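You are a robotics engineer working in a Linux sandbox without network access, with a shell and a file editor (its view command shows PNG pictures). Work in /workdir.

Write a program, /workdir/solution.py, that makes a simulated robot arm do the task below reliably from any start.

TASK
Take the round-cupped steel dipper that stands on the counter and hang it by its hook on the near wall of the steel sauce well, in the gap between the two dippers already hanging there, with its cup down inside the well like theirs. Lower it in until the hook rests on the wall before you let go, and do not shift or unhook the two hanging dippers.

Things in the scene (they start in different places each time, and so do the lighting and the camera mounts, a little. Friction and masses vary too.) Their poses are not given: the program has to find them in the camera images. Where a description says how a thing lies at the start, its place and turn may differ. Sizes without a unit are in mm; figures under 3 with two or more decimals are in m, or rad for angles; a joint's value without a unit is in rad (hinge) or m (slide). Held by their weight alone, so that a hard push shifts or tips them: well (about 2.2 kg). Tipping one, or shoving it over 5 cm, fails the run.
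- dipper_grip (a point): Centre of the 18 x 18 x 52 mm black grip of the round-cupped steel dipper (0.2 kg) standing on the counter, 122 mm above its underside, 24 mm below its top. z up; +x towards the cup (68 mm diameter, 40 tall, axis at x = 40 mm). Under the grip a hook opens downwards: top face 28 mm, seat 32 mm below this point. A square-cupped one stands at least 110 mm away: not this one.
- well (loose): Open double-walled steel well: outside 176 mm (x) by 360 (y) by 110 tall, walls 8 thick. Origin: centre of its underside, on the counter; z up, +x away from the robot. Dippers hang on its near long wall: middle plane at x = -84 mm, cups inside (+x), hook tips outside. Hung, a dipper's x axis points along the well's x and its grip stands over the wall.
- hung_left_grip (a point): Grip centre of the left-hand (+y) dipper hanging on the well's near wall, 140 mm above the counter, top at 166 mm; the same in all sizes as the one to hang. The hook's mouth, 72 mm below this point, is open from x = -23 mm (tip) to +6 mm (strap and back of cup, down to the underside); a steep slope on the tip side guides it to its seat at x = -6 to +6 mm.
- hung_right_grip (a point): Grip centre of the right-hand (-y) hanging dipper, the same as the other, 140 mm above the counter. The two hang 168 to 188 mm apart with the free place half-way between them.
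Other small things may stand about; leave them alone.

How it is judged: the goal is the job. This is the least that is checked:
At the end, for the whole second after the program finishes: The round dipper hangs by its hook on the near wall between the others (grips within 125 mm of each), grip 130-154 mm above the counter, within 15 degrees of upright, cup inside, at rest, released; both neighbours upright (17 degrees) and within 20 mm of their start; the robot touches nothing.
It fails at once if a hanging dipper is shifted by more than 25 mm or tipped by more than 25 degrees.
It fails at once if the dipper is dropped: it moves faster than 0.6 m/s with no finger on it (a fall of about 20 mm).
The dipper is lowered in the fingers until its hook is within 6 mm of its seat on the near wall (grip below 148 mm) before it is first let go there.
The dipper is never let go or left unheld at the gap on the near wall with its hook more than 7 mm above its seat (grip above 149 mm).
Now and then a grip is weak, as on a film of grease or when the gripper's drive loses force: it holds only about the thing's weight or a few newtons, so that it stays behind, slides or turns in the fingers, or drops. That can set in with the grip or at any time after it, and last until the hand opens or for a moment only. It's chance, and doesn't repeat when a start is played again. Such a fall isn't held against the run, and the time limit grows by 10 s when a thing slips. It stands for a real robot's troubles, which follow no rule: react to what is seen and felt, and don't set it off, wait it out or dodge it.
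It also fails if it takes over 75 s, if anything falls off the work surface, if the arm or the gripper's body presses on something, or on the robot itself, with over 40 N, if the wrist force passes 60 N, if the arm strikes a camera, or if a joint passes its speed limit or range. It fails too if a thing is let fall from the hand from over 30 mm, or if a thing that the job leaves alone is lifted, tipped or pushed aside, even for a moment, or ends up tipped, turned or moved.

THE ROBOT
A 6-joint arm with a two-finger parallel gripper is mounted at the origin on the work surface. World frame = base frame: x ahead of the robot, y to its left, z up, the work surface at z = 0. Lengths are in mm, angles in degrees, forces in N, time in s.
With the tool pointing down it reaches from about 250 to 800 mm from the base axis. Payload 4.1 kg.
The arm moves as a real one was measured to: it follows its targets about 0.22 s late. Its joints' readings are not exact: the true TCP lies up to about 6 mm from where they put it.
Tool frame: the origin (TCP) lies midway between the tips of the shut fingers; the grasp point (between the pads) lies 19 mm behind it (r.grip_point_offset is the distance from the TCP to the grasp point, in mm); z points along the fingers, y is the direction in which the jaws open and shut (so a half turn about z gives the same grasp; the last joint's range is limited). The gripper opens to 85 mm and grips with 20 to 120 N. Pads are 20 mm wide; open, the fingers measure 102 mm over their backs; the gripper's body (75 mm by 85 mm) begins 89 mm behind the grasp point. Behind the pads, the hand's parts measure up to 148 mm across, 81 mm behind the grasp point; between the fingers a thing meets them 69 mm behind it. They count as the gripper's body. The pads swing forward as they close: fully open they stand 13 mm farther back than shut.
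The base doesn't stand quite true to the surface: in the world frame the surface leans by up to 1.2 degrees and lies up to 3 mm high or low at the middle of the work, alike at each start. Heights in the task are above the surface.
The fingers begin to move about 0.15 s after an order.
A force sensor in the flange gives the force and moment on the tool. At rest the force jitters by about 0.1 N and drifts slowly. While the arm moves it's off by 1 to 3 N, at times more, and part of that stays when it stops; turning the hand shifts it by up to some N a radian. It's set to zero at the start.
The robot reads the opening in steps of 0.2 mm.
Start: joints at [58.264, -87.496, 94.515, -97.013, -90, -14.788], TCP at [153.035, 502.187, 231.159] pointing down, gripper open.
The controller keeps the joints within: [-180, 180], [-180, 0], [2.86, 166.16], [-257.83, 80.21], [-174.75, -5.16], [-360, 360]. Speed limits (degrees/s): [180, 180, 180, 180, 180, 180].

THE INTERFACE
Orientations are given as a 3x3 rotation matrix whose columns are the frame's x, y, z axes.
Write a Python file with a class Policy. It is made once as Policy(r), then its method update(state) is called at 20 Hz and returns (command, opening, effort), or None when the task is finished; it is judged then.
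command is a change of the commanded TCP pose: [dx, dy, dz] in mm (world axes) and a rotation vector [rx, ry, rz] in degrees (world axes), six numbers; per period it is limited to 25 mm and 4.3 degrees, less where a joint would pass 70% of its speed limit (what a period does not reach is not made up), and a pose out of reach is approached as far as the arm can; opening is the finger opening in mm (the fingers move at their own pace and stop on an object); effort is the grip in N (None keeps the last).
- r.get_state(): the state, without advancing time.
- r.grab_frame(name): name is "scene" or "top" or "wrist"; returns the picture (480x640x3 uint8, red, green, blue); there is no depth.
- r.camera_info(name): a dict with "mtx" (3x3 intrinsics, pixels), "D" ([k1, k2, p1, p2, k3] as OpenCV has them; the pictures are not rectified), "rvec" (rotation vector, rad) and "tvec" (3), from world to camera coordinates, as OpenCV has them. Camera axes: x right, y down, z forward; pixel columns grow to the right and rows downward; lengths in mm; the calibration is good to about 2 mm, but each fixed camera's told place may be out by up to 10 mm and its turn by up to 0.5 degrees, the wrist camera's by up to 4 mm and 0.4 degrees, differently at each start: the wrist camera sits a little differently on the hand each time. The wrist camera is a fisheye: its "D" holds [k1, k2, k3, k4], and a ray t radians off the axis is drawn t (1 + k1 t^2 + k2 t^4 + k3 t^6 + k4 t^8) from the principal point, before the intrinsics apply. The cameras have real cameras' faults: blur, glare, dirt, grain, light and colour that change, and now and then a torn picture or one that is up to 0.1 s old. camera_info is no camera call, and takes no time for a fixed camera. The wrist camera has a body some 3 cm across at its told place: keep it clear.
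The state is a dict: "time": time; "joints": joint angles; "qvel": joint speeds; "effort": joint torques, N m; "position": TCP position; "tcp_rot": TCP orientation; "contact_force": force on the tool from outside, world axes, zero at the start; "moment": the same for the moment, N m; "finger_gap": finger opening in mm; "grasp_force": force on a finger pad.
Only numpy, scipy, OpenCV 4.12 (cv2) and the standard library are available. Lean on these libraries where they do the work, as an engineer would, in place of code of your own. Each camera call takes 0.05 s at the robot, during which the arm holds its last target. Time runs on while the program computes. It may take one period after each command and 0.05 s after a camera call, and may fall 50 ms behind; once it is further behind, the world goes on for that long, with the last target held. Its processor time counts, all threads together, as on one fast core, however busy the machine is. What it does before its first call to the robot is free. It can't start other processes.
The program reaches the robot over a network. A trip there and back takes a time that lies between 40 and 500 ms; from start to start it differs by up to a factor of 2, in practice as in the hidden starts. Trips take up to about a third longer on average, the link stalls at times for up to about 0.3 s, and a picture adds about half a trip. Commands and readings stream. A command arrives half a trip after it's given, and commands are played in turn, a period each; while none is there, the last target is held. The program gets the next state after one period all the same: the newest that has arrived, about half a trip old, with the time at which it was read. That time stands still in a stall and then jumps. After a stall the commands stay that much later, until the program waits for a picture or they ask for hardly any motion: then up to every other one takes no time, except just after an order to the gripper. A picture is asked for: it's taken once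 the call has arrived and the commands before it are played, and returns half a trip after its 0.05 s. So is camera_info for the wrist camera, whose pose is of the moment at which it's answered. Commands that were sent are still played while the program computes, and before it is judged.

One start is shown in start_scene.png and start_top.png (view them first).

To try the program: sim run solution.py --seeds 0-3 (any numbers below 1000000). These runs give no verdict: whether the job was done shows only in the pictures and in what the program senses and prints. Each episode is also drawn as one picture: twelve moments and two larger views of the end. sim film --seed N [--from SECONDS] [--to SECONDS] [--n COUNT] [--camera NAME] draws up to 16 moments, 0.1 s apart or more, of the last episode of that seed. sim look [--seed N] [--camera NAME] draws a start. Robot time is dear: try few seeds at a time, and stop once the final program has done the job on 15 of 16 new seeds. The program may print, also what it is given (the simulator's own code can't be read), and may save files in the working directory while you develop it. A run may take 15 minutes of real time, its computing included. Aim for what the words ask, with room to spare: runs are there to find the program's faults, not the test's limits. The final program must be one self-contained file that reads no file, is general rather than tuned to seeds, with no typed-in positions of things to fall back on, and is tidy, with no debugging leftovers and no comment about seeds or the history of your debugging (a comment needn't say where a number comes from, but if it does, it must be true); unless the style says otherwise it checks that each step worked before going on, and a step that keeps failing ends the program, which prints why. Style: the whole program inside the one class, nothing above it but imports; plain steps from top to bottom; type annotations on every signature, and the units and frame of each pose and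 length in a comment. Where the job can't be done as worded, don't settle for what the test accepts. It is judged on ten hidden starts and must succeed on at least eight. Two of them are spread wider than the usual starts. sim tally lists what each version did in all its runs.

View /workdir/start_scene.png

View /workdir/start_top.png

```bash
cd /workdir; ls -la; sim --help; sim run --help; sim look --help; sim film --help; nproc; python3 -V
```

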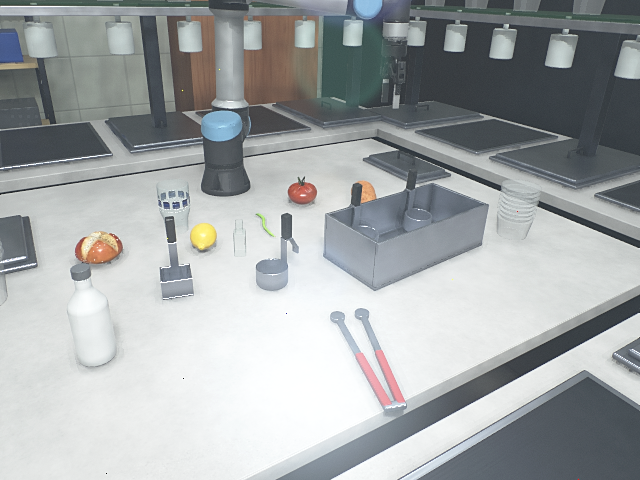

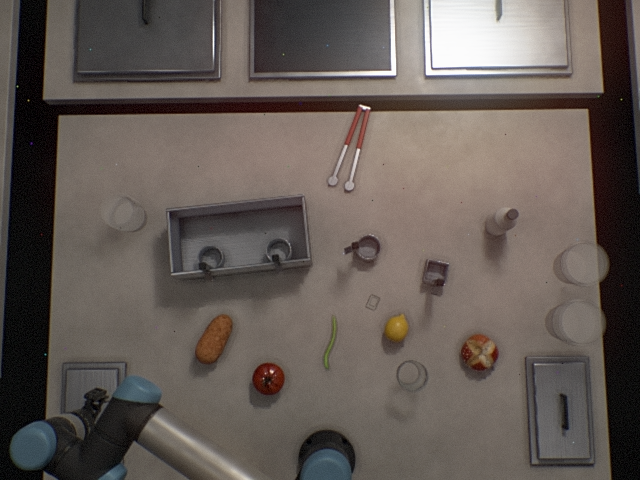

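```text
total 852
drwxr-xr-x  3 agent agent   4096 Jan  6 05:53 .
drwxr-xr-x 23 root  root    4096 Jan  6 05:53 ..
drwxr-xr-x  2 agent agent   4096 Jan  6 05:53 pics
-rw-r--r--  1 agent agent 401603 Jan  1  1970 start_scene.png
-rw-r--r--  1 agent agent 451685 Jan  1  1970 start_top.png
usage: sim [-h] {run,look,film,tally} ...

positional arguments:
  {run,look,film,tally}

options:
  -h, --help            show this help message and exit
usage: sim run [-h] [--seeds SEEDS] [--film] program

positional arguments:
  program

options:
  -h, --help     show this help message and exit
  --seeds SEEDS
  --film
usage: sim look [-h] [--seed SEED] [--camera CAMERA]

options:
  -h, --help       show this help message and exit
  --seed SEED
  --camera CAMERA
usage: sim film [-h] [--seed SEED] [--from START] [--to STOP] [--n N]
                [--camera CAMERA]

options:
  -h, --help       show this help message and exit
  --seed SEED
  --from START
  --to STOP
  --n N
  --camera CAMERA
4
Python 3.13.15
```

```bash
cd /workdir; for s in 1 2 3; do sim look --seed $s; done; sim look --seed 1 --camera wrist;  sim look --seed 1 --camera top; ls -la . pics; sim tally
```

```text
picture: /workdir/pics/look_1.png
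picture: /workdir/pics/look_2.png
picture: /workdir/pics/look_3.png
picture: /workdir/pics/look_4.png
picture: /workdir/pics/look_5.png
.:
total 852
drwxr-xr-x  3 agent agent   4096 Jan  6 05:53 .
drwxr-xr-x 23 root  root    4096 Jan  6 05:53 ..
drwxr-xr-x  2 agent agent   4096 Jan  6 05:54 pics
-rw-r--r--  1 agent agent 401603 Jan  1  1970 start_scene.png
-rw-r--r--  1 agent agent 451685 Jan  1  1970 start_top.png

pics:
total 2284
drwxr-xr-x 2 agent agent   4096 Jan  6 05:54 .
drwxr-xr-x 3 agent agent   4096 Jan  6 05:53 ..
-rw-r--r-- 1 agent agent 452512 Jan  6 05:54 look_1.png
-rw-r--r-- 1 agent agent 446589 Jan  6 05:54 look_2.png
-rw-r--r-- 1 agent agent 452422 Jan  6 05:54 look_3.png
-rw-r--r-- 1 agent agent 510701 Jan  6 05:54 look_4.png
-rw-r--r-- 1 agent agent 456617 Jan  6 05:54 look_5.png
no runs yet
```

View /workdir/pics/look_1.png

View /workdir/pics/look_2.png

View /workdir/pics/look_3.png

View /workdir/pics/look_4.png

View /workdir/pics/look_5.png

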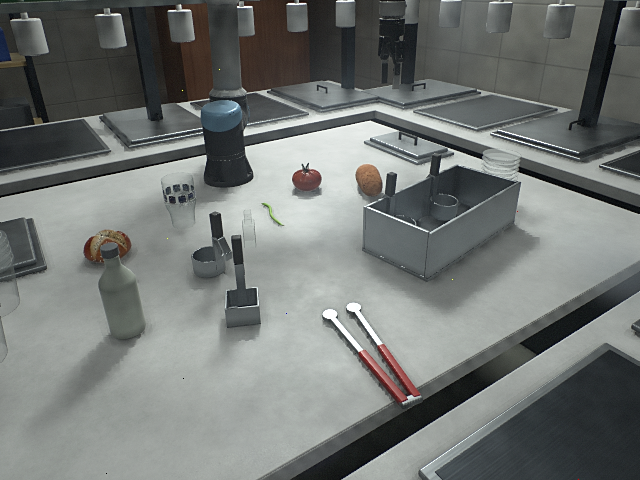

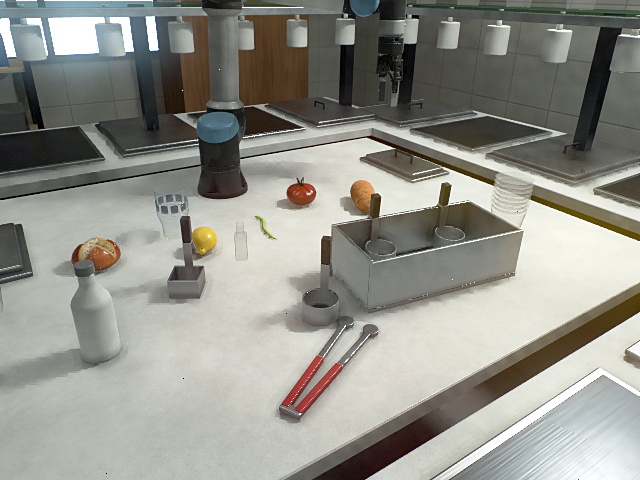

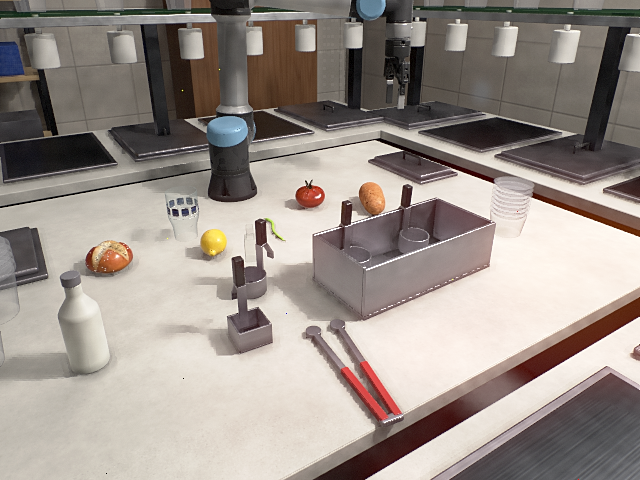

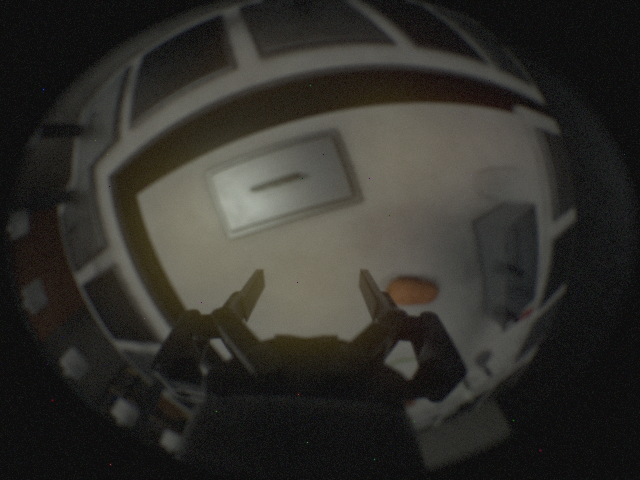

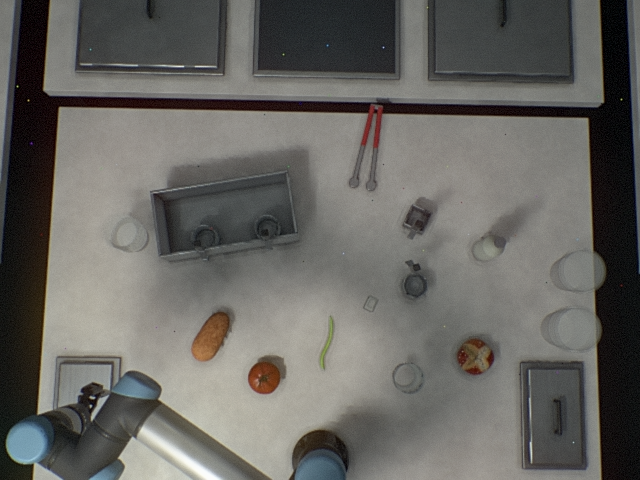

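```bash
cd /workdir; mkdir -p data; cat > collect.py <<'E'
import numpy as np, pickle, time, os
class Policy:
    def __init__(self, r):
        self.r=r
    def update(self, s):
        r=self.r
        d={'state':s,'off':r.grip_point_offset}
        for n in ('scene','top','wrist'):
            d[n+'_info']=r.camera_info(n)
            d[n]=[r.grab_frame(n) for _ in range(3 if n!='wrist' else 1)]
        k=len(os.listdir('data'))
        fn='data/s_%d.pkl'%time.time_ns()
        pickle.dump(d,open(fn,'wb'))
        print(fn, r.get_state()['time'])
        return None
E
time sim run collect.py --seeds 0-11; ls data
```

```text
seed 0: ran (5.76 s)
  peaks (forces smoothed over 0.04 s; joint_speed as a share of its limit): {'wrist_N': 0.03, 'joint_speed': 0.0}
  printed:
    data/s_1799214933332121478.pkl 4.2833
seed 1: ran (5.32 s)
  peaks (forces smoothed over 0.04 s; joint_speed as a share of its limit): {'wrist_N': 0.03, 'joint_speed': 0.0}
  printed:
    data/s_1799214931513497468.pkl 3.8583
seed 2: ran (4.54 s)
  peaks (forces smoothed over 0.04 s; joint_speed as a share of its limit): {'wrist_N': 0.03, 'joint_speed': 0.0}
  printed:
    data/s_1799214930513295733.pkl 3.125
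seed 3: ran (6.52 s)
  peaks (forces smoothed over 0.04 s; joint_speed as a share of its limit): {'wrist_N': 0.03, 'joint_speed': 0.0}
  printed:
    data/s_1799214932311375822.pkl 5.0167
seed 4: ran (5.82 s)
  peaks (forces smoothed over 0.04 s; joint_speed as a share of its limit): {'wrist_N': 0.03, 'joint_speed': 0.0}
  printed:
    data/s_1799214955911760425.pkl 4.35
seed 5: ran (6.27 s)
  peaks (forces smoothed over 0.04 s; joint_speed as a share of its limit): {'wrist_N': 0.03, 'joint_speed': 0.0}
  printed:
    data/s_1799214957629944302.pkl 4.7583
seed 6: ran (4.74 s)
  peaks (forces smoothed over 0.04 s; joint_speed as a share of its limit): {'wrist_N': 0.03, 'joint_speed': 0.0}
  printed:
    data/s_1799214956377681018.pkl 3.3167
seed 7: ran (4.75 s)
  peaks (forces smoothed over 0.04 s; joint_speed as a share of its limit): {'wrist_N': 0.03, 'joint_speed': 0.0}
  printed:
    data/s_1799214956489767919.pkl 3.325
seed 8: ran (4.96 s)
  peaks (forces smoothed over 0.04 s; joint_speed as a share of its limit): {'wrist_N': 0.03, 'joint_speed': 0.0}
  printed:
    data/s_1799214976930472186.pkl 3.525
seed 9: ran (5.02 s)
  peaks (forces smoothed over 0.04 s; joint_speed as a share of its limit): {'wrist_N': 0.03, 'joint_speed': 0.0}
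  printed:
    data/s_1799214977609188689.pkl 3.5667
seed 10: ran (6.15 s)
  peaks (forces smoothed over 0.04 s; joint_speed as a share of its limit): {'wrist_N': 0.03, 'joint_speed': 0.0}
  printed:
    data/s_1799214980191661297.pkl 4.6583
seed 11: ran (5.98 s)
  peaks (forces smoothed over 0.04 s; joint_speed as a share of its limit): {'wrist_N': 0.03, 'joint_speed': 0.0}
  printed:
    data/s_1799214979879174752.pkl 4.4917
12 run
s_1799214930513295733.pkl
s_1799214931513497468.pkl
s_1799214932311375822.pkl
s_1799214933332121478.pkl
s_1799214955911760425.pkl
s_1799214956377681018.pkl
s_1799214956489767919.pkl
s_1799214957629944302.pkl
s_1799214976930472186.pkl
s_1799214977609188689.pkl
s_1799214979879174752.pkl
s_1799214980191661297.pkl

real	1m10.551s
user	0m0.038s
sys	0m0.004s
```

```bash
cd /workdir/data; i=0; for f in 4933332121478 4931513497468 4930513295733 4932311375822 4955911760425 4957629944302 4956377681018 4956489767919 4976930472186 4977609188689 4980191661297 4979879174752; do mv s_179921$f.pkl f$i.pkl; i=$((i+1)); done; cd ..; cat > v.py <<'E'
import pickle,numpy as np,cv2
np.set_printoptions(precision=4,suppress=True,linewidth=150)
D=[pickle.load(open(f'data/f{i}.pkl','rb')) for i in range(12)]
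print(D[0]['state'],D[0]['off'])
for d in D[:4]:
  for n in ('scene','top','wrist'):
    c=d[n+'_info'];R=cv2.Rodrigues(np.array(c['rvec'],float))[0];p=-R.T@np.array(c['tvec']).ravel()
    print(n,np.array(c['mtx']).ravel(),c['D'],p,R.ravel())
    if n=='wrist':
      T=np.array(d['state']['tcp_rot']);print('intool',T.T@(p-d['state']['position']),T.T@R.T)
for k in range(2):
  ims=[cv2.resize(np.median(d['top'],0).astype('u1')[130:370,120:520],None,fx=1.6,fy=1.6,interpolation=cv2.INTER_CUBIC) for d in D[k*6:k*6+6]]
  cv2.imwrite(f'pics/t{k}.png',np.vstack([np.hstack(ims[i:i+2]) for i in (0,2,4)])[...,::-1])
  ims=[cv2.resize(np.median(d['scene'],0).astype('u1')[130:370,140:540],None,fx=1.6,fy=1.6,interpolation=cv2.INTER_CUBIC) for d in D[k*6:k*6+6]]
  cv2.imwrite(f'pics/s{k}.png',np.vstack([np.hstack(ims[i:i+2]) for i in (0,2,4)])[...,::-1])
E
python3 v.py
```

View /workdir/pics/t0.png

View /workdir/pics/s0.png

View /workdir/pics/t1.png

View /workdir/pics/s1.png

```text
{'time': 0.0, 'joints': array([ 58.2636, -87.4968,  94.5167, -97.0132, -90.0002, -14.7899]), 'qvel': array([ 0.0123, -0.0206, -0.0877, -0.0194, -0.0489,  0.0102]), 'effort': array([ -0.355 , -24.5293, -22.9891,  -2.5442,  -0.0101,   0.006 ]), 'position': array([153.0339, 502.1764, 231.1491]), 'tcp_rot': array([[ 0.2915,  0.9566, -0.0001],
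       [ 0.9566, -0.2915, -0.0001],
       [-0.0001, -0.    , -1.    ]]), 'contact_force': array([0., 0., 0.]), 'moment': array([-0.    , -0.0006,  0.0003]), 'grasp_force': 0.0, 'finger_gap': 85.43999999999998} 18.8
scene [489.59   0.   316.41   0.   489.59 217.19   0.     0.     1.  ] [0. 0. 0. 0. 0.] [1351.335  -543.3592  556.6636] [ 0.5337  0.8457 -0.0071  0.3478 -0.2271 -0.9097 -0.7709  0.483  -0.4153]
top [605.0667   0.     336.3      0.     605.0667 253.7667   0.       0.       1.    ] [-0.0024  0.      0.      0.      0.    ] [ 371.7355   -4.9166 1670.3208] [ 0.0083 -0.9999  0.0094 -0.9949 -0.0092 -0.1004  0.1005 -0.0085 -0.9949]
wrist [217.0933   0.     317.78     0.     193.2133 244.66     0.       0.       1.    ] [-0.0148 -0.0311  0.0097 -0.001 ] [180.1983 578.422  419.4217] [ 0.9563 -0.2925 -0.0002 -0.2814 -0.9201  0.2725 -0.0799 -0.2606 -0.9621]
intool [  80.8313    3.756  -188.2819] [[-0.001  -0.9622 -0.2724]
 [ 1.     -0.001  -0.0004]
 [ 0.0002 -0.2724  0.9622]]
scene [489.59   0.   316.41   0.   489.59 217.19   0.     0.     1.  ] [0. 0. 0. 0. 0.] [1337.1749 -521.4751  553.2344] [ 0.5422  0.8397 -0.0303  0.3586 -0.2638 -0.8954 -0.7599  0.4747 -0.4442]
top [605.0667   0.     336.3      0.     605.0667 253.7667   0.       0.       1.    ] [-0.0024  0.      0.      0.      0.    ] [ 365.8884   17.0662 1648.892 ] [ 0.0147 -0.9996  0.0248 -0.9944 -0.0172 -0.1039  0.1043 -0.0231 -0.9943]
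wrist [217.0933   0.     317.78     0.     193.2133 244.66     0.       0.       1.    ] [-0.0148 -0.0311  0.0097 -0.001 ] [180.1972 578.4224 419.4195] [ 0.9563 -0.2925 -0.0002 -0.2814 -0.9201  0.2725 -0.0799 -0.2606 -0.9621]
intool [  80.8232    3.7569 -188.2709] [[-0.001  -0.9622 -0.2725]
 [ 1.     -0.0009 -0.0004]
 [ 0.0002 -0.2725  0.9622]]
scene [489.59   0.   316.41   0.   489.59 217.19   0.     0.     1.  ] [0. 0. 0. 0. 0.] [1322.46   -513.9876  547.2942] [ 0.5424  0.8401  0.0038  0.3463 -0.2195 -0.9121 -0.7654  0.4961 -0.41  ]
top [605.0667   0.     336.3      0.     605.0667 253.7667   0.       0.       1.    ] [-0.0024  0.      0.      0.      0.    ] [ 367.285   -13.4497 1654.8811] [ 0.0015 -0.9999 -0.0143 -0.9949 -0.0001 -0.1013  0.1013  0.0143 -0.9948]
wrist [217.0933   0.     317.78     0.     193.2133 244.66     0.       0.       1.    ] [-0.0148 -0.0311  0.0097 -0.001 ] [180.2012 578.4228 419.4194] [ 0.9563 -0.2925 -0.0002 -0.2814 -0.9201  0.2725 -0.0799 -0.2606 -0.9621]
intool [  80.8285    3.7665 -188.28  ] [[-0.001  -0.9622 -0.2724]
 [ 1.     -0.0009 -0.0004]
 [ 0.0002 -0.2724  0.9622]]
scene [489.59   0.   316.41   0.   489.59 217.19   0.     0.     1.  ] [0. 0. 0. 0. 0.] [1340.7792 -513.2862  548.0358] [ 0.5249  0.8509 -0.0185  0.3403 -0.2297 -0.9118 -0.7802  0.4724 -0.4101]
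top [605.0667   0.     336.3      0.     605.0667 253.7667   0.       0.       1.    ] [-0.0024  0.      0.      0.      0.    ] [ 396.1125  -16.4125 1686.6288] [ 0.0151 -0.9998  0.0094 -0.9974 -0.0157 -0.0708  0.071  -0.0083 -0.9974]
wrist [217.0933   0.     317.78     0.     193.2133 244.66     0.       0.       1.    ] [-0.0148 -0.0311  0.0097 -0.001 ] [180.1996 578.4225 419.4199] [ 0.9563 -0.2925 -0.0002 -0.2814 -0.9201  0.2725 -0.0799 -0.2606 -0.9621]
intool [  80.8227    3.7619 -188.2663] [[-0.001  -0.9622 -0.2725]
 [ 1.     -0.0009 -0.0004]
 [ 0.0001 -0.2725  0.9622]]
```

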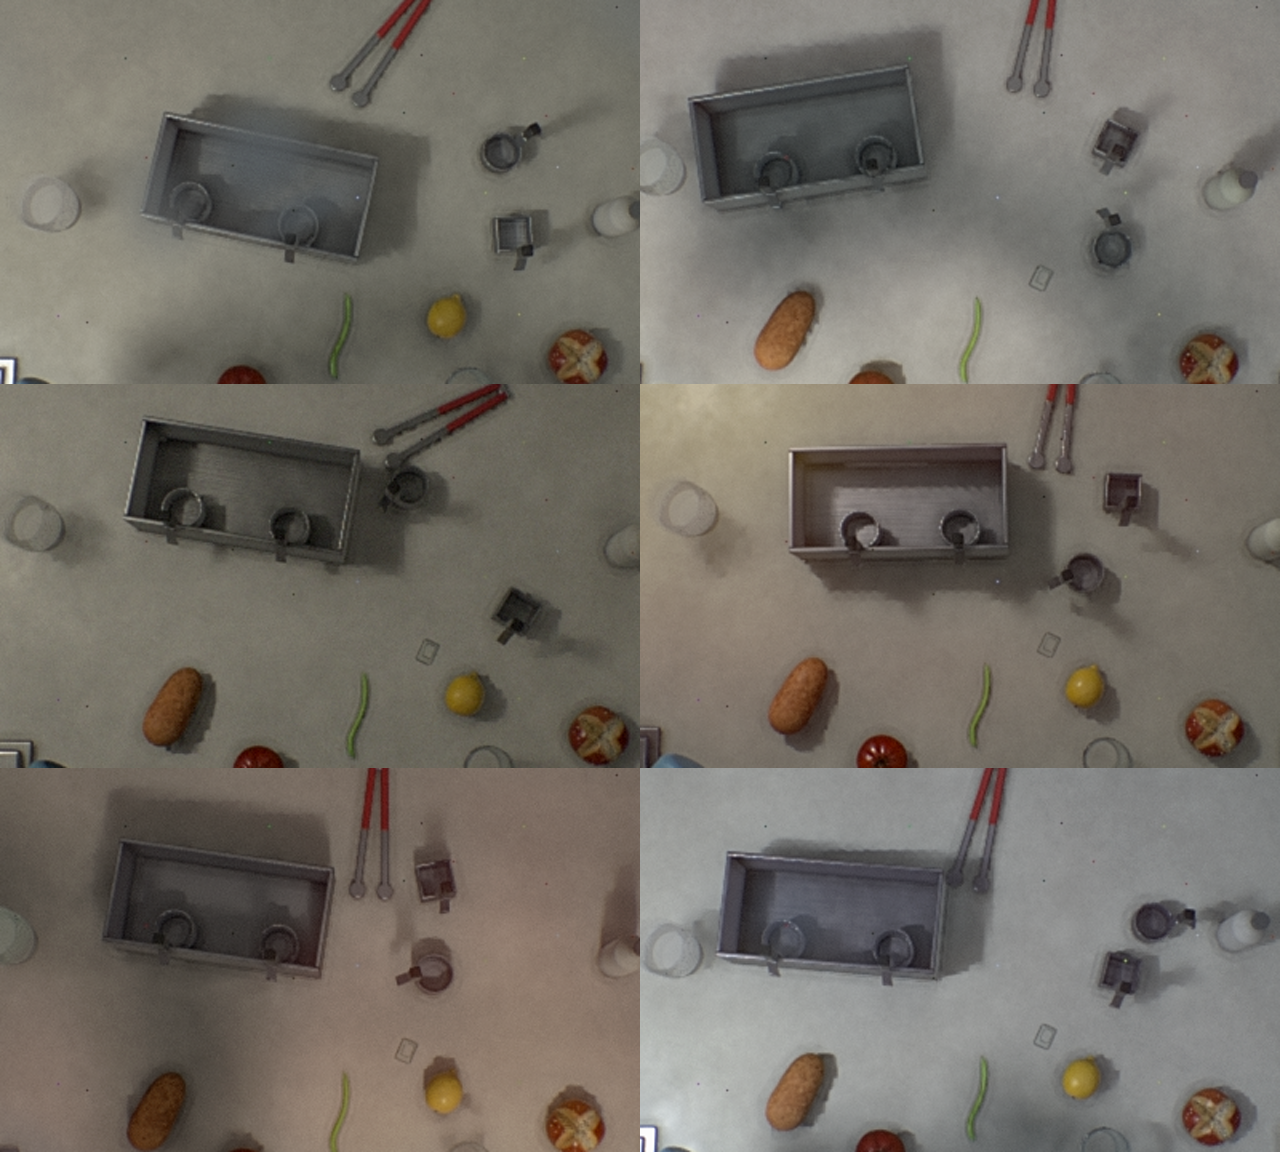

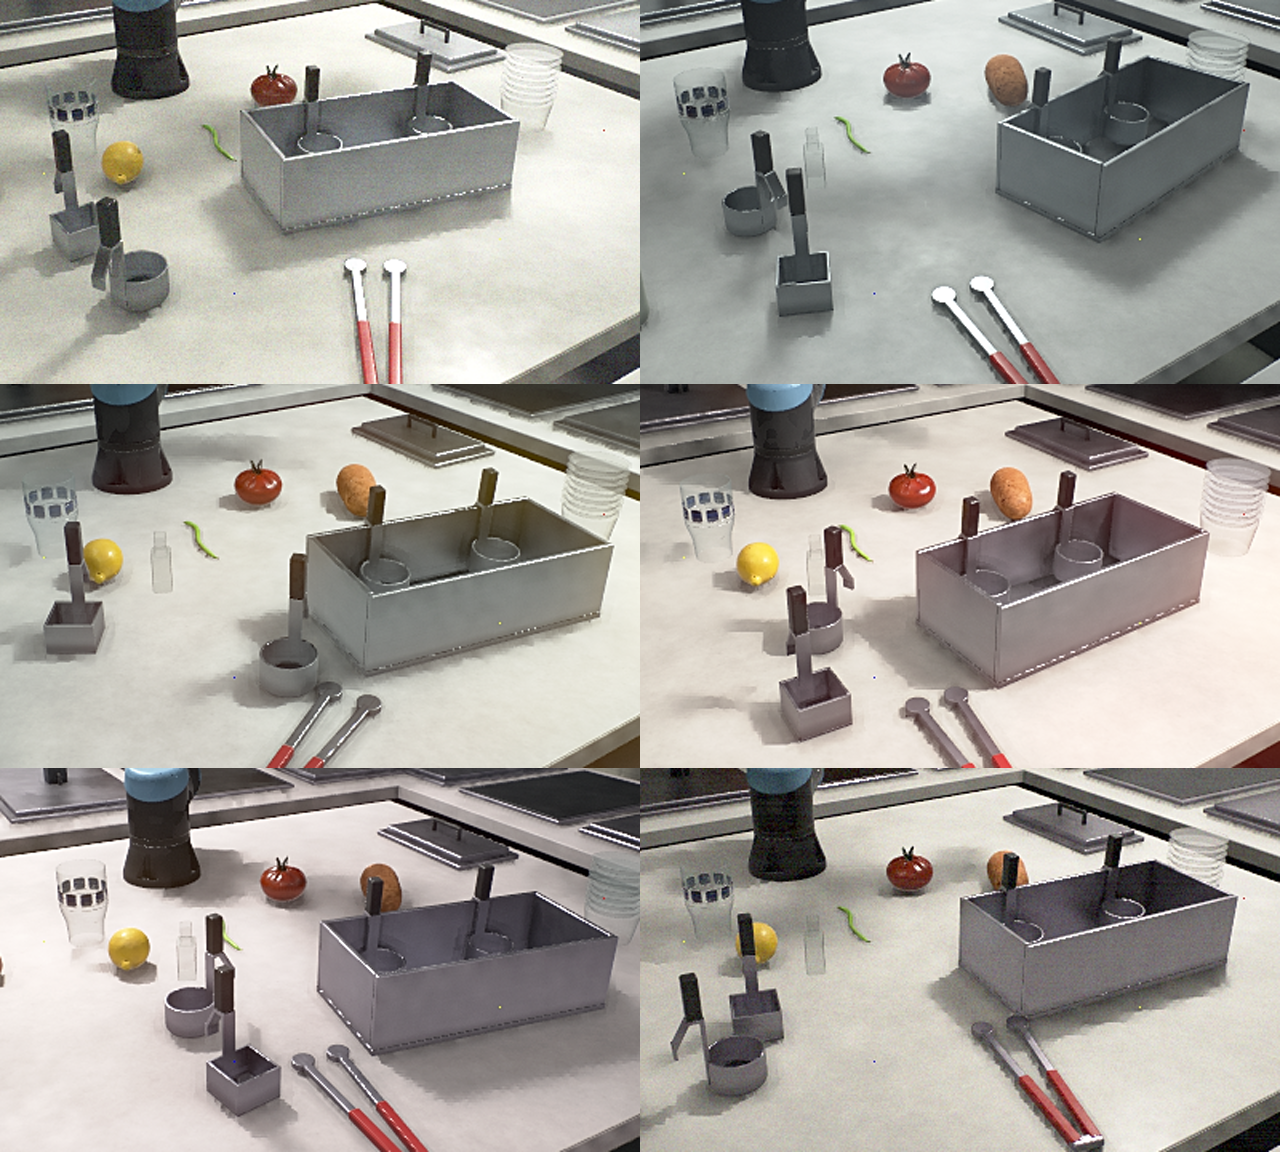

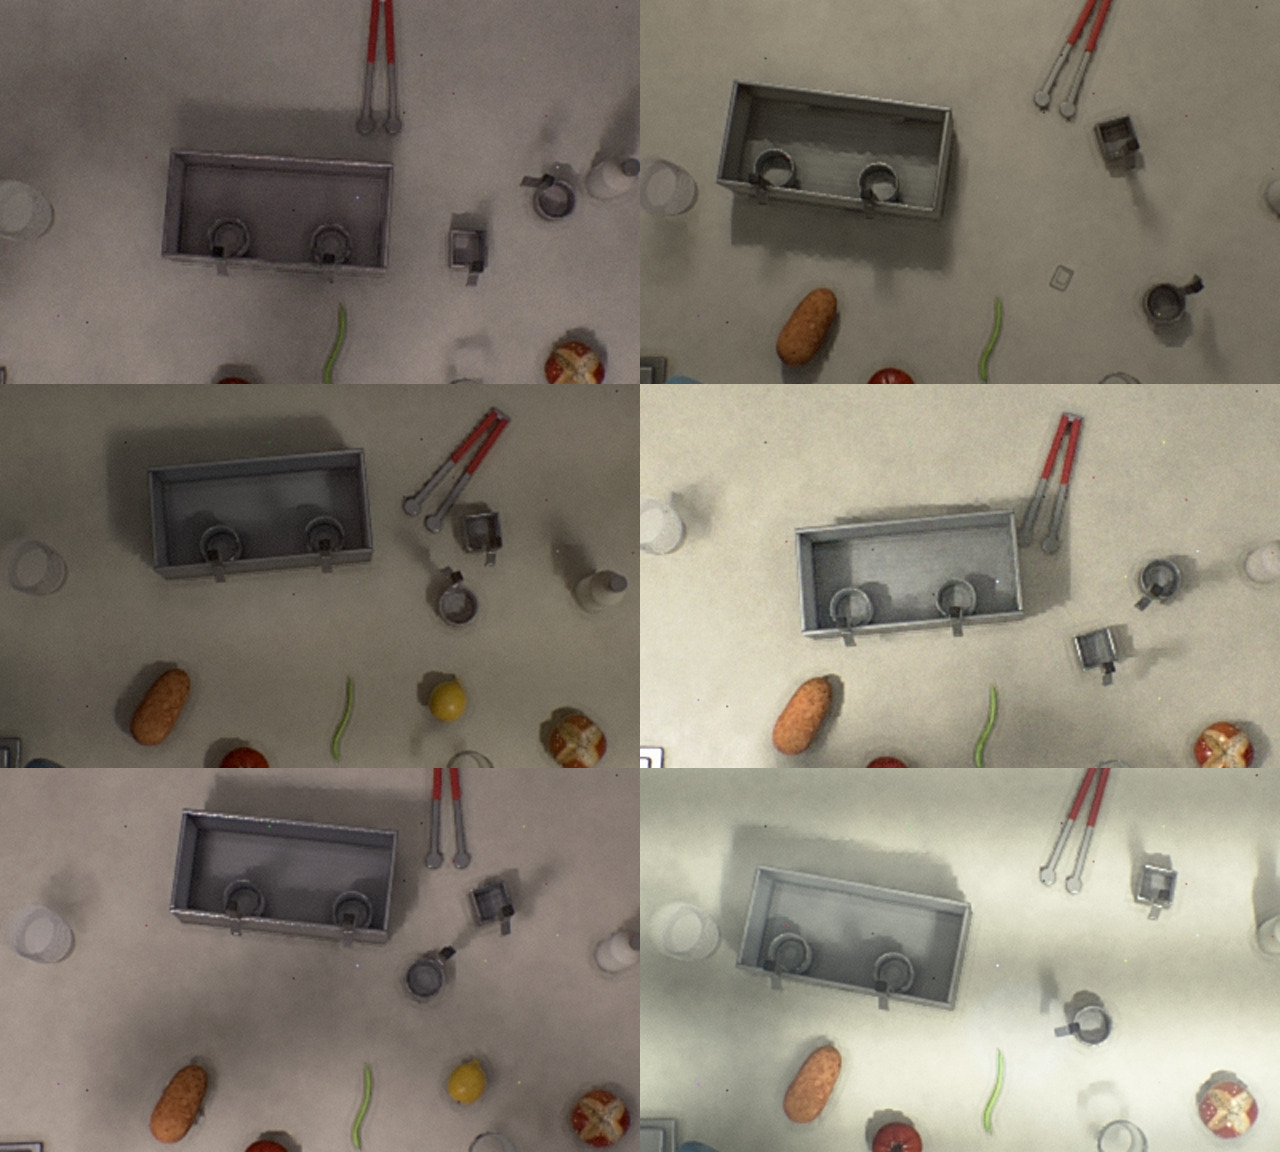

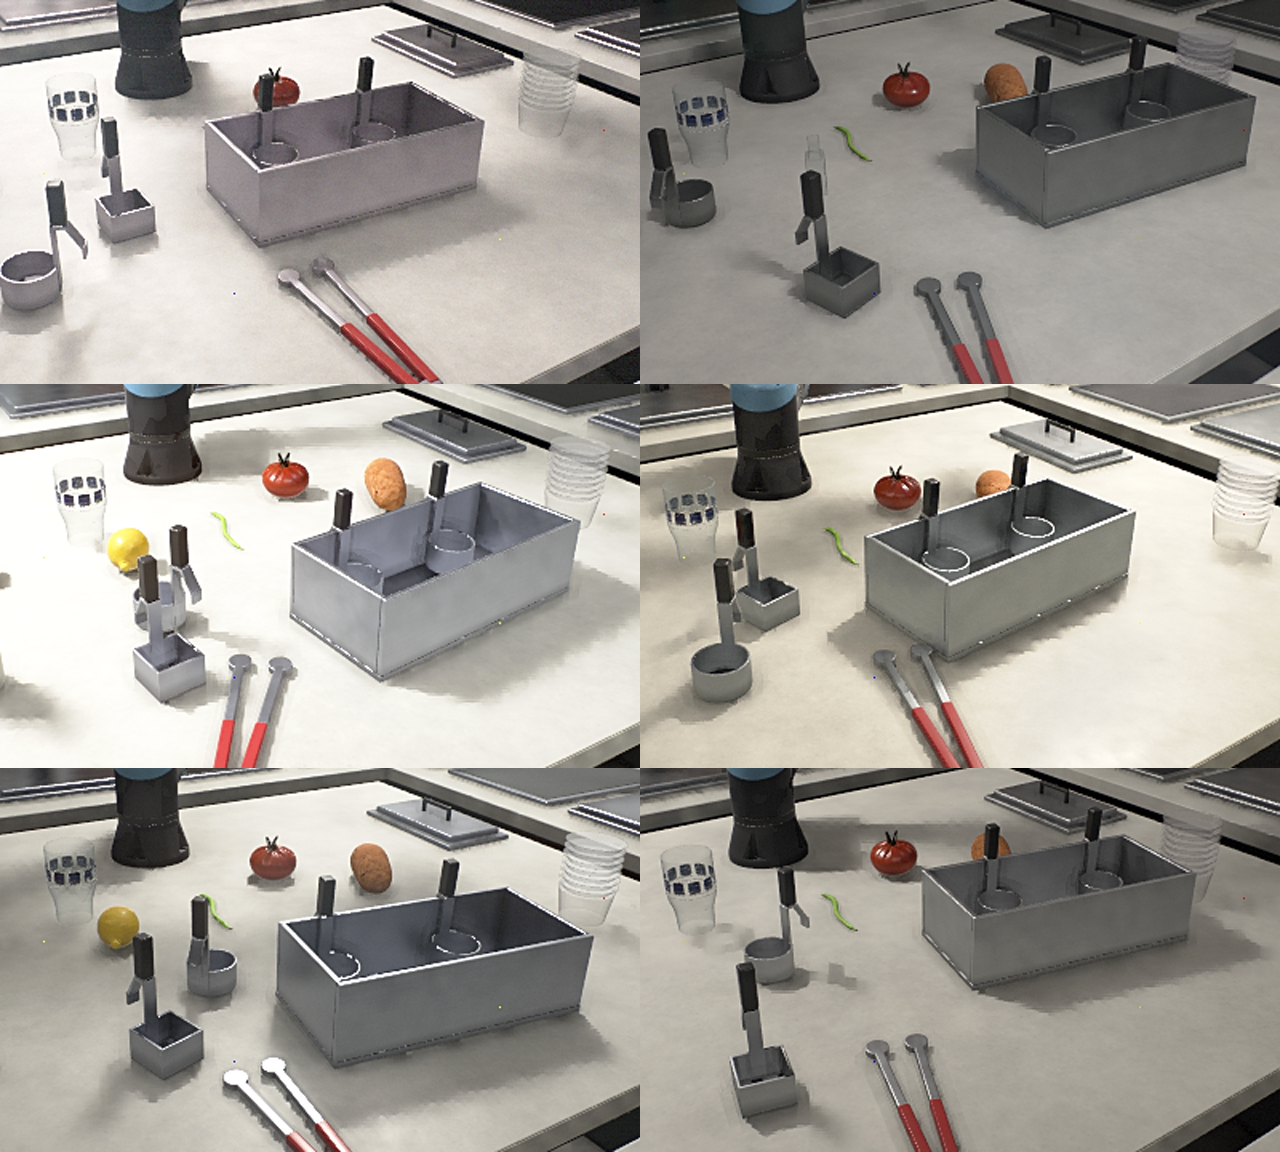

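```bash
cd /workdir; cat > v2.py <<'E'
import pickle,numpy as np,cv2
D=[pickle.load(open(f'data/f{i}.pkl','rb')) for i in range(12)]
cs=[(6,168,277),(5,188,280),(11,226,225),(0,220,290)]
o=[cv2.resize(np.mean(D[i]['scene'],0).astype('u1')[y-45:y+50,x-35:x+35],None,fx=6,fy=6,interpolation=cv2.INTER_CUBIC) for i,x,y in cs]
cv2.imwrite('pics/z.png',np.hstack(o)[...,::-1])
E
python3 v2.py
```

View /workdir/pics/z.png

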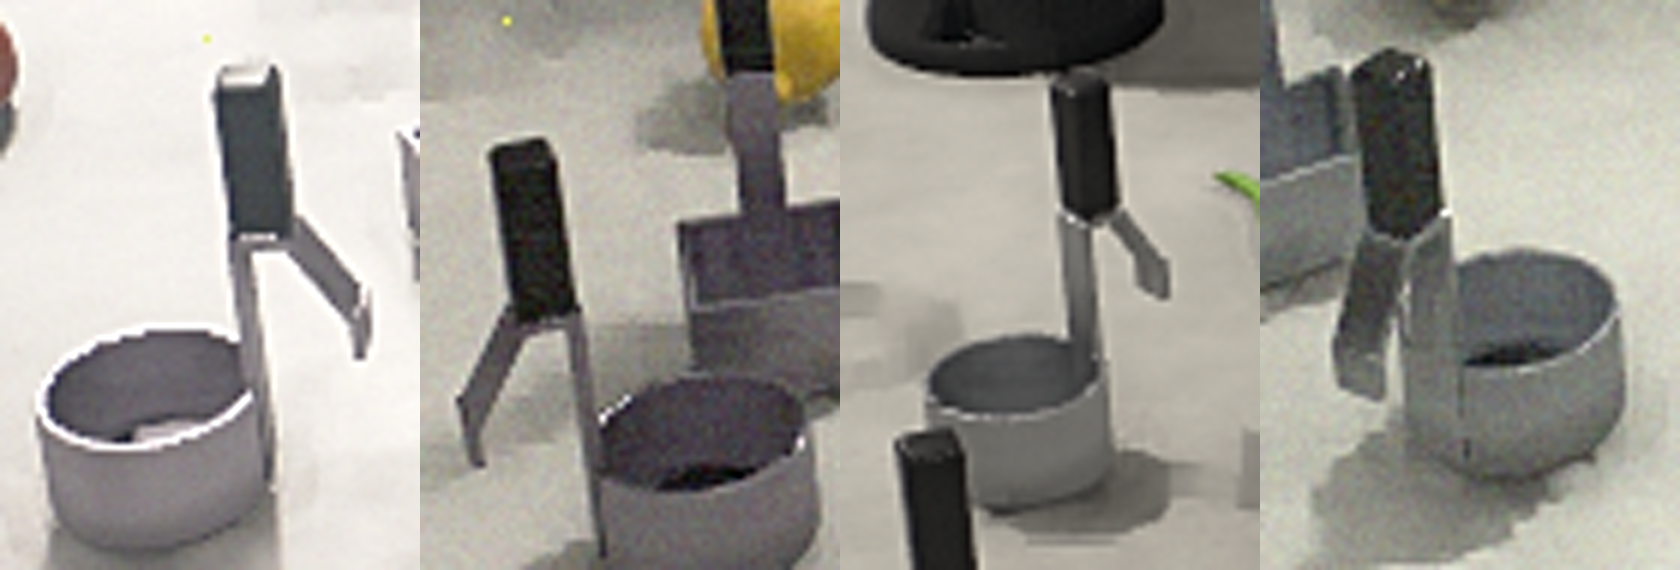

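```bash
cd /workdir; cat > vis.py <<'E'
import cv2, numpy as np
from scipy.optimize import minimize
from scipy.spatial.transform import Rotation as Rot

def edges(corners, faces_in, faces_out, weight, crease, spacing):
    rows=[]
    for (a,b),n1,n2 in zip(corners,faces_in,faces_out):
        L=np.linalg.norm(b-a); k=max(1,round(L/spacing))
        for s in (np.arange(k)+.5)/k:
            rows.append([*(a+s*(b-a)),*((b-a)/L),*n1,*n2,weight*L/k,crease*L/k])
    return rows

def prism(outline, along, spacing, weight=1., rim=(.3,.3), side=.3):
    a=np.array(outline,float); along=np.array(along,float); b=np.roll(a,-1,0)
    up=np.cross(b[0]-a[0],b[1]-a[1]); up/=np.linalg.norm(up)*np.sign(up@along)
    n=np.cross(b-a,along); n/=np.linalg.norm(n,axis=1,keepdims=True)
    n*=np.sign(np.sum(n*(a-a.mean(0)),1))[:,None]
    k=len(a)
    return np.array(edges(zip(a,b),n,[-up]*k,weight,rim[0],spacing)+edges(zip(a+along,b+along),n,[up]*k,weight,rim[1],spacing)+edges(zip(a,a+along),n,np.roll(n,1,0),weight,side,spacing))
def rect(x0,x1,y,z): return [(x0,-y,z),(x1,-y,z),(x1,y,z),(x0,y,z)]
def dipper(round_,sp=8):
    t=np.arange(24)*np.pi/12
    cup=np.c_[40+34*np.cos(t),34*np.sin(t),np.full(24,-122)] if round_ else rect(6,68,31,-122)
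    parts=[prism(cup,(0,0,40),sp,1,(0,.5),0),prism(rect(-9,9,9,-28),(0,0,52),sp,1.5,(0,0),0)]
    s=prism(rect(6,10,10,-82),(0,0,50),sp,.7,(0,0),0); parts.append(s[abs(s[:,5])>.9])
    h=prism(rect(-11,-7,10,-31),(-19,0,-28),sp,.7,(0,0),0); parts.append(h[h[:,2]<-32])
    h=prism(rect(-30,-26,10,-59),(3,0,-13),sp,.7,(0,0),0); parts.append(h[h[:,2]<-60])
    return np.vstack(parts)
def well(sp=16):
    o=prism(rect(-88,88,180,0),(0,0,110),sp,1,(0,.7),.3)
    i=prism(rect(-80,80,172,109),(0,0,1),sp,.5,(0,.5),0); i=i[i[:,2]>109.9]
    return np.vstack([o,i])

def make_view(frames,info,fisheye=False):
    img=np.median(frames,0).astype(np.float32) if len(frames)>1 else frames[0].astype(np.float32)
    g=img.mean(2)
    K=np.array(info['mtx'],float); D=np.array(info['D'],float)
    if fisheye:
        Kn=np.array([[220,0,360],[0,220,300],[0,0,1.]])
        m=cv2.fisheye.initUndistortRectifyMap(K,D,np.eye(3),Kn,(720,600),cv2.CV_32FC1); g=cv2.remap(g,*m,cv2.INTER_CUBIC); img=cv2.remap(img,*m,cv2.INTER_CUBIC);K=Kn
    else: g=cv2.undistort(g,K,D)
    R=cv2.Rodrigues(np.array(info['rvec'],float))[0]
    lg=np.log(np.maximum(g,0)+15)
    grads={}
    for s in (1,2):
        b=cv2.GaussianBlur(lg,(0,0),s*.9)
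        gr=np.dstack([cv2.Sobel(b,cv2.CV_32F,1,0),cv2.Sobel(b,cv2.CV_32F,0,1)])*(s*2.5/8)
        grads[s]=gr/(np.linalg.norm(gr,axis=2,keepdims=True)+.25)
    return dict(M=K@R,eye=-R.T@np.array(info['tvec'],float).ravel(),grads=grads,img=img)

def project(view,model,pos,R):
    eye=(view['eye']-pos)@R
    ray=eye-model[:,:3]
    f1=np.sum(ray*model[:,6:9],1)>0; f2=np.sum(ray*model[:,9:12],1)>0
    w=np.where(f1^f2,model[:,12],np.where(f1&f2,model[:,13],0)); keep=w>0
    m=model[keep]; M=view['M']@R
    h=-ray[keep]@M.T; uv=h[:,:2]/h[:,2:]
    def d(v):
        q=v@M.T; return q[:,:2]-uv*q[:,2:]
    t=d(m[:,3:6]); L=np.linalg.norm(t,axis=1); n=np.c_[-t[:,1],t[:,0]]/L[:,None]
    n*=np.sign(np.sum(n*d(m[:,6:9]+m[:,9:12]),1))[:,None]
    w=w[keep]*L
    return h.astype('f4'),(n*(w/w.sum())[:,None]).astype('f4'),(f1^f2)[keep]
def score(view,model,pos,R,shifts,scale):
    h,n,sil=project(view,model,pos,R)
    s=(shifts@view['M'].T).astype('f4')
    z=h[:,2]+s[:,2:]
    g=cv2.remap(view['grads'][scale],(h[:,0]+s[:,:1])/z,(h[:,1]+s[:,1:2])/z,cv2.INTER_LINEAR)
    a=g[...,0]*n[:,0]+g[...,1]*n[:,1]
    return np.where(sil,np.maximum(a,-.3*a),abs(a)).sum(1)
def Rz(a): return Rot.from_euler('z',a,degrees=True).as_matrix()
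def search(views,model,c,rad,step,yaws,scale=2):
    o=np.arange(-rad,rad+.1,step); sh=np.array([(x,y,0) for x in o for y in o])
    S=np.array([sum(score(v,model,c,Rz(a),sh,scale) for v in views) for a in yaws])/len(views)
    return np.c_[c+sh,np.array(yaws)[S.argmax(0)],S.max(0)]
Z=np.zeros((1,3))
def refine(views,model,p,free=(0,1,3),scale=1):
    p=np.array(p[:4],float); free=list(free)
    def f(x):
        q=p.copy(); q[free]=x
        return -sum(score(v,model,q[:3],Rz(q[3]),Z,scale)[0] for v in views)/len(views)
    r=minimize(f,p[free],method='Nelder-Mead',options=dict(initial_simplex=p[free]+np.vstack([np.zeros(len(free)),2*np.eye(len(free))]),xatol=.2,fatol=1e-3))
    p[free]=r.x
    return np.r_[p,-r.fun]
def best(c): return c[c[:,4].argmax()]
def draw(view,items,z=3,box=None):
    im=view['img']; im=np.clip(im*200/np.percentile(im,95),0,255).astype('u1')
    im=cv2.resize(im,None,fx=z,fy=z,interpolation=cv2.INTER_CUBIC); U=[]
    for model,p,col in items:
        h,n,sil=project(view,model,p[:3],Rz(p[3]) if len(p)<6 else p[5])
        uv=(h[:,:2]/h[:,2:]+.5)*z; U.append(uv)
        for u in uv: cv2.circle(im,(int(u[0]),int(u[1])),1,col,-1)
    c=(np.vstack(U).min(0)+np.vstack(U).max(0))/2
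    return cv2.getRectSubPix(im,box,tuple(map(float,c))) if box else im
E
cat > t1.py <<'E'
from vis import *
import pickle,time,sys
np.set_printoptions(precision=2,suppress=True,linewidth=150)
W,RD,SQ=well(),dipper(1),dipper(0)
out=[]
for i in range(12):
    d=pickle.load(open(f'data/f{i}.pkl','rb')); t0=time.process_time()
    top,sc=[make_view(d[n],d[n+'_info']) for n in('top','scene')]
    c=np.vstack([search([top],well(30),np.array([x,y,0.]),100,10,range(-42,43,4)) for x in (430,630) for y in (-200,0,200,400)])
    wt=refine([top],W,refine([top],W,best(c),scale=2))
    ws=refine([sc],W,best(search([sc],W,wt[:3],48,4,wt[3]+np.arange(-2,2.1,1))))
    t1=time.process_time()
    sc['eye']+=wt[:3]-ws[:3]
    res=[]
    for m in (RD,SQ):
        c=np.vstack([search([top,sc],m,np.array([x,y,122.]),96,6,range(0,360,15)) for x in (400,600) for y in (-400,-200,0)])
        L=[]
        for k in range(3):
            b=best(c); c=c[np.linalg.norm(c[:,:2]-b[:2],axis=1)>60]; L.append(refine([top,sc],m,b))
        res.append(np.array(L))
    print(i,wt,ws-wt,t1-t0,time.process_time()-t1); print(np.hstack(res))
    it=[(W,wt,(255,0,0)),(RD,best(res[0]),(0,255,0)),(SQ,best(res[1]),(0,128,255))]
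    out.append(np.hstack([draw(v,it,2,(800,340)) for v in (top,sc)]))
for k in range(3): cv2.imwrite(f'pics/o{k}.png',np.vstack(out[4*k:4*k+4])[...,::-1])
E
OMP_NUM_THREADS=1 python3 t1.py
```

View /workdir/pics/o0.png

```text
0 [547.32 122.74   0.   -11.57   0.28] [-17.34  14.24   0.    -0.19   0.15] 0.559785811 2.0962049
[[ 638.88 -325.06  122.    117.71    0.39  637.96 -324.44  122.    114.25    0.36]
 [ 436.98 -311.51  122.    353.43    0.33  445.45 -312.78  122.     -3.39    0.32]
 [ 501.59 -330.82  122.    119.73    0.28  504.07 -331.36  122.    133.25    0.26]]
1 [621.62 271.18   0.     8.46   0.28] [ 26.16 -21.61   0.     2.56   0.15] 0.5213815520000002 2.083541104
[[ 601.94 -223.73  122.    337.02    0.36  594.93 -220.87  122.    337.54    0.4 ]
 [ 490.88 -217.92  122.    196.15    0.37  492.95 -218.18  122.    192.59    0.32]
 [ 430.33 -195.47  122.    299.91    0.3   663.23 -248.13  122.    157.98    0.29]]
2 [682.53 175.68   0.    -9.31   0.4 ] [-8.58  2.9   0.   -0.4   0.11] 0.4829485129999993 1.969603459
[[ 450.26 -257.62  122.    328.62    0.4   452.2  -259.13  122.    328.79    0.41]
 [ 667.06  -65.33  122.    310.52    0.36  670.43  -66.81  122.    316.78    0.32]
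 [ 506.68 -249.33  122.    228.62    0.29  510.93 -296.38  122.    148.77    0.27]]
3 [642.32 111.03   0.     3.86   0.33] [12.99  1.67  0.   -1.31  0.08] 0.40203720599999926 2.0414576120000003
[[ 519.48 -156.48  122.    286.26    0.42  630.15 -253.17  122.     -6.09    0.37]
 [ 628.35 -252.68  122.    -10.62    0.35  520.31 -157.39  122.    287.45    0.35]
 [ 516.6  -231.15  122.     69.38    0.28  698.62 -276.49  122.    158.42    0.25]]
4 [641.67 179.88   0.   -10.32   0.31] [1.19 5.3  0.   0.45 0.15] 0.3260347770000003 1.8946843429999998
[[ 658.15 -194.01  122.     14.8     0.35  650.39 -190.47  122.      5.73    0.4 ]
 [ 518.69 -138.6   122.    268.54    0.34  514.47 -138.55  122.    298.72    0.33]
 [ 570.04 -164.53  122.    187.29    0.27  571.59 -165.32  122.    189.98    0.28]]
5 [630.57 223.76   0.    -4.66   0.31] [-13.08  -5.71   0.    -1.23   0.15] 0.38419720399999946 2.029061436000001
[[ 603.59 -350.43  122.     88.37    0.46  485.52 -245.13  122.    344.16    0.46]
 [ 482.8  -244.73  122.    344.96    0.41  604.78 -350.58  122.     77.2     0.43]
 [ 598.89 -274.51  122.    283.51    0.31  554.82 -264.89  122.    165.24    0.35]]
6 [520.21  78.31   0.    -2.54   0.3 ] [-3.8   2.98  0.   -0.33  0.17] 0.42111999599999983 1.8600718269999987
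[[ 573.3  -347.85  122.    242.52    0.46  438.14 -238.56  122.     -1.46    0.41]
 [ 437.18 -238.41  122.     -0.95    0.39  576.16 -349.14  122.    254.58    0.43]
 [ 499.22 -258.94  122.    150.1     0.3   503.97 -259.3   122.    154.17    0.27]]
7 [607.   249.11   0.    -6.28   0.4 ] [3.77 8.84 0.   0.49 0.11] 0.41191016200000163 2.0656751129999975
[[ 605.89 -229.05  122.     15.8     0.38  603.88 -228.24  122.     14.12    0.41]
 [ 399.7  -334.38  122.    132.89    0.38  398.75 -334.29  122.    140.11    0.32]
 [ 334.35 -318.6   122.     20.66    0.29  659.26 -252.91  122.    114.06    0.28]]
8 [641.54 125.88   0.     5.19   0.29] [29.28 -2.45  0.   -0.74  0.01] 0.4306680830000005 2.0473877929999986
[[ 536.13 -194.22  122.    203.78    0.38  537.11 -194.24  122.    196.74    0.34]
 [ 597.56 -258.77  122.     13.67    0.3   594.35 -257.56  122.     17.55    0.32]
 [ 485.15 -173.08  122.    288.05    0.29  659.11 -235.98  122.    197.27    0.26]]
9 [580.98 126.06   0.     6.24   0.34] [-32.37  -2.86   0.     0.17   0.17] 0.46144918799999957 2.162321339000002
[[ 543.31 -270.44  122.    325.73    0.36  415.83 -193.26  122.     17.09    0.41]
 [ 414.61 -193.04  122.     17.94    0.38  541.49 -269.48  122.    329.39    0.31]
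 [ 475.52 -214.23  122.    128.58    0.31  474.36 -214.41  122.    125.29    0.29]]
10 [686.89 110.33   0.    -8.29   0.38] [11.16  1.99  0.   -0.51  0.16] 0.47552022899999713 2.2132483730000025
[[ 541.19 -147.6   122.    135.55    0.42  600.13 -247.05  122.     17.27    0.43]
 [ 601.33 -247.08  122.     17.17    0.38  541.34 -147.96  122.    138.76    0.39]
 [ 472.81 -115.31  122.     -6.31    0.31  627.04 -201.    122.    281.52    0.3 ]]
11 [548.03 216.92   0.   -10.6    0.31] [ 13.92 -12.82   0.     0.07   0.06] 0.4118803789999994 2.0011609989999997
[[ 396.35 -139.57  122.    277.88    0.41  600.9  -281.49  122.    347.18    0.4 ]
 [ 610.19 -284.26  122.    346.39    0.37  396.71 -139.76  122.    281.69    0.36]
 [ 672.18 -304.34  122.    158.14    0.27  671.25 -303.15  122.    162.77    0.26]]
```

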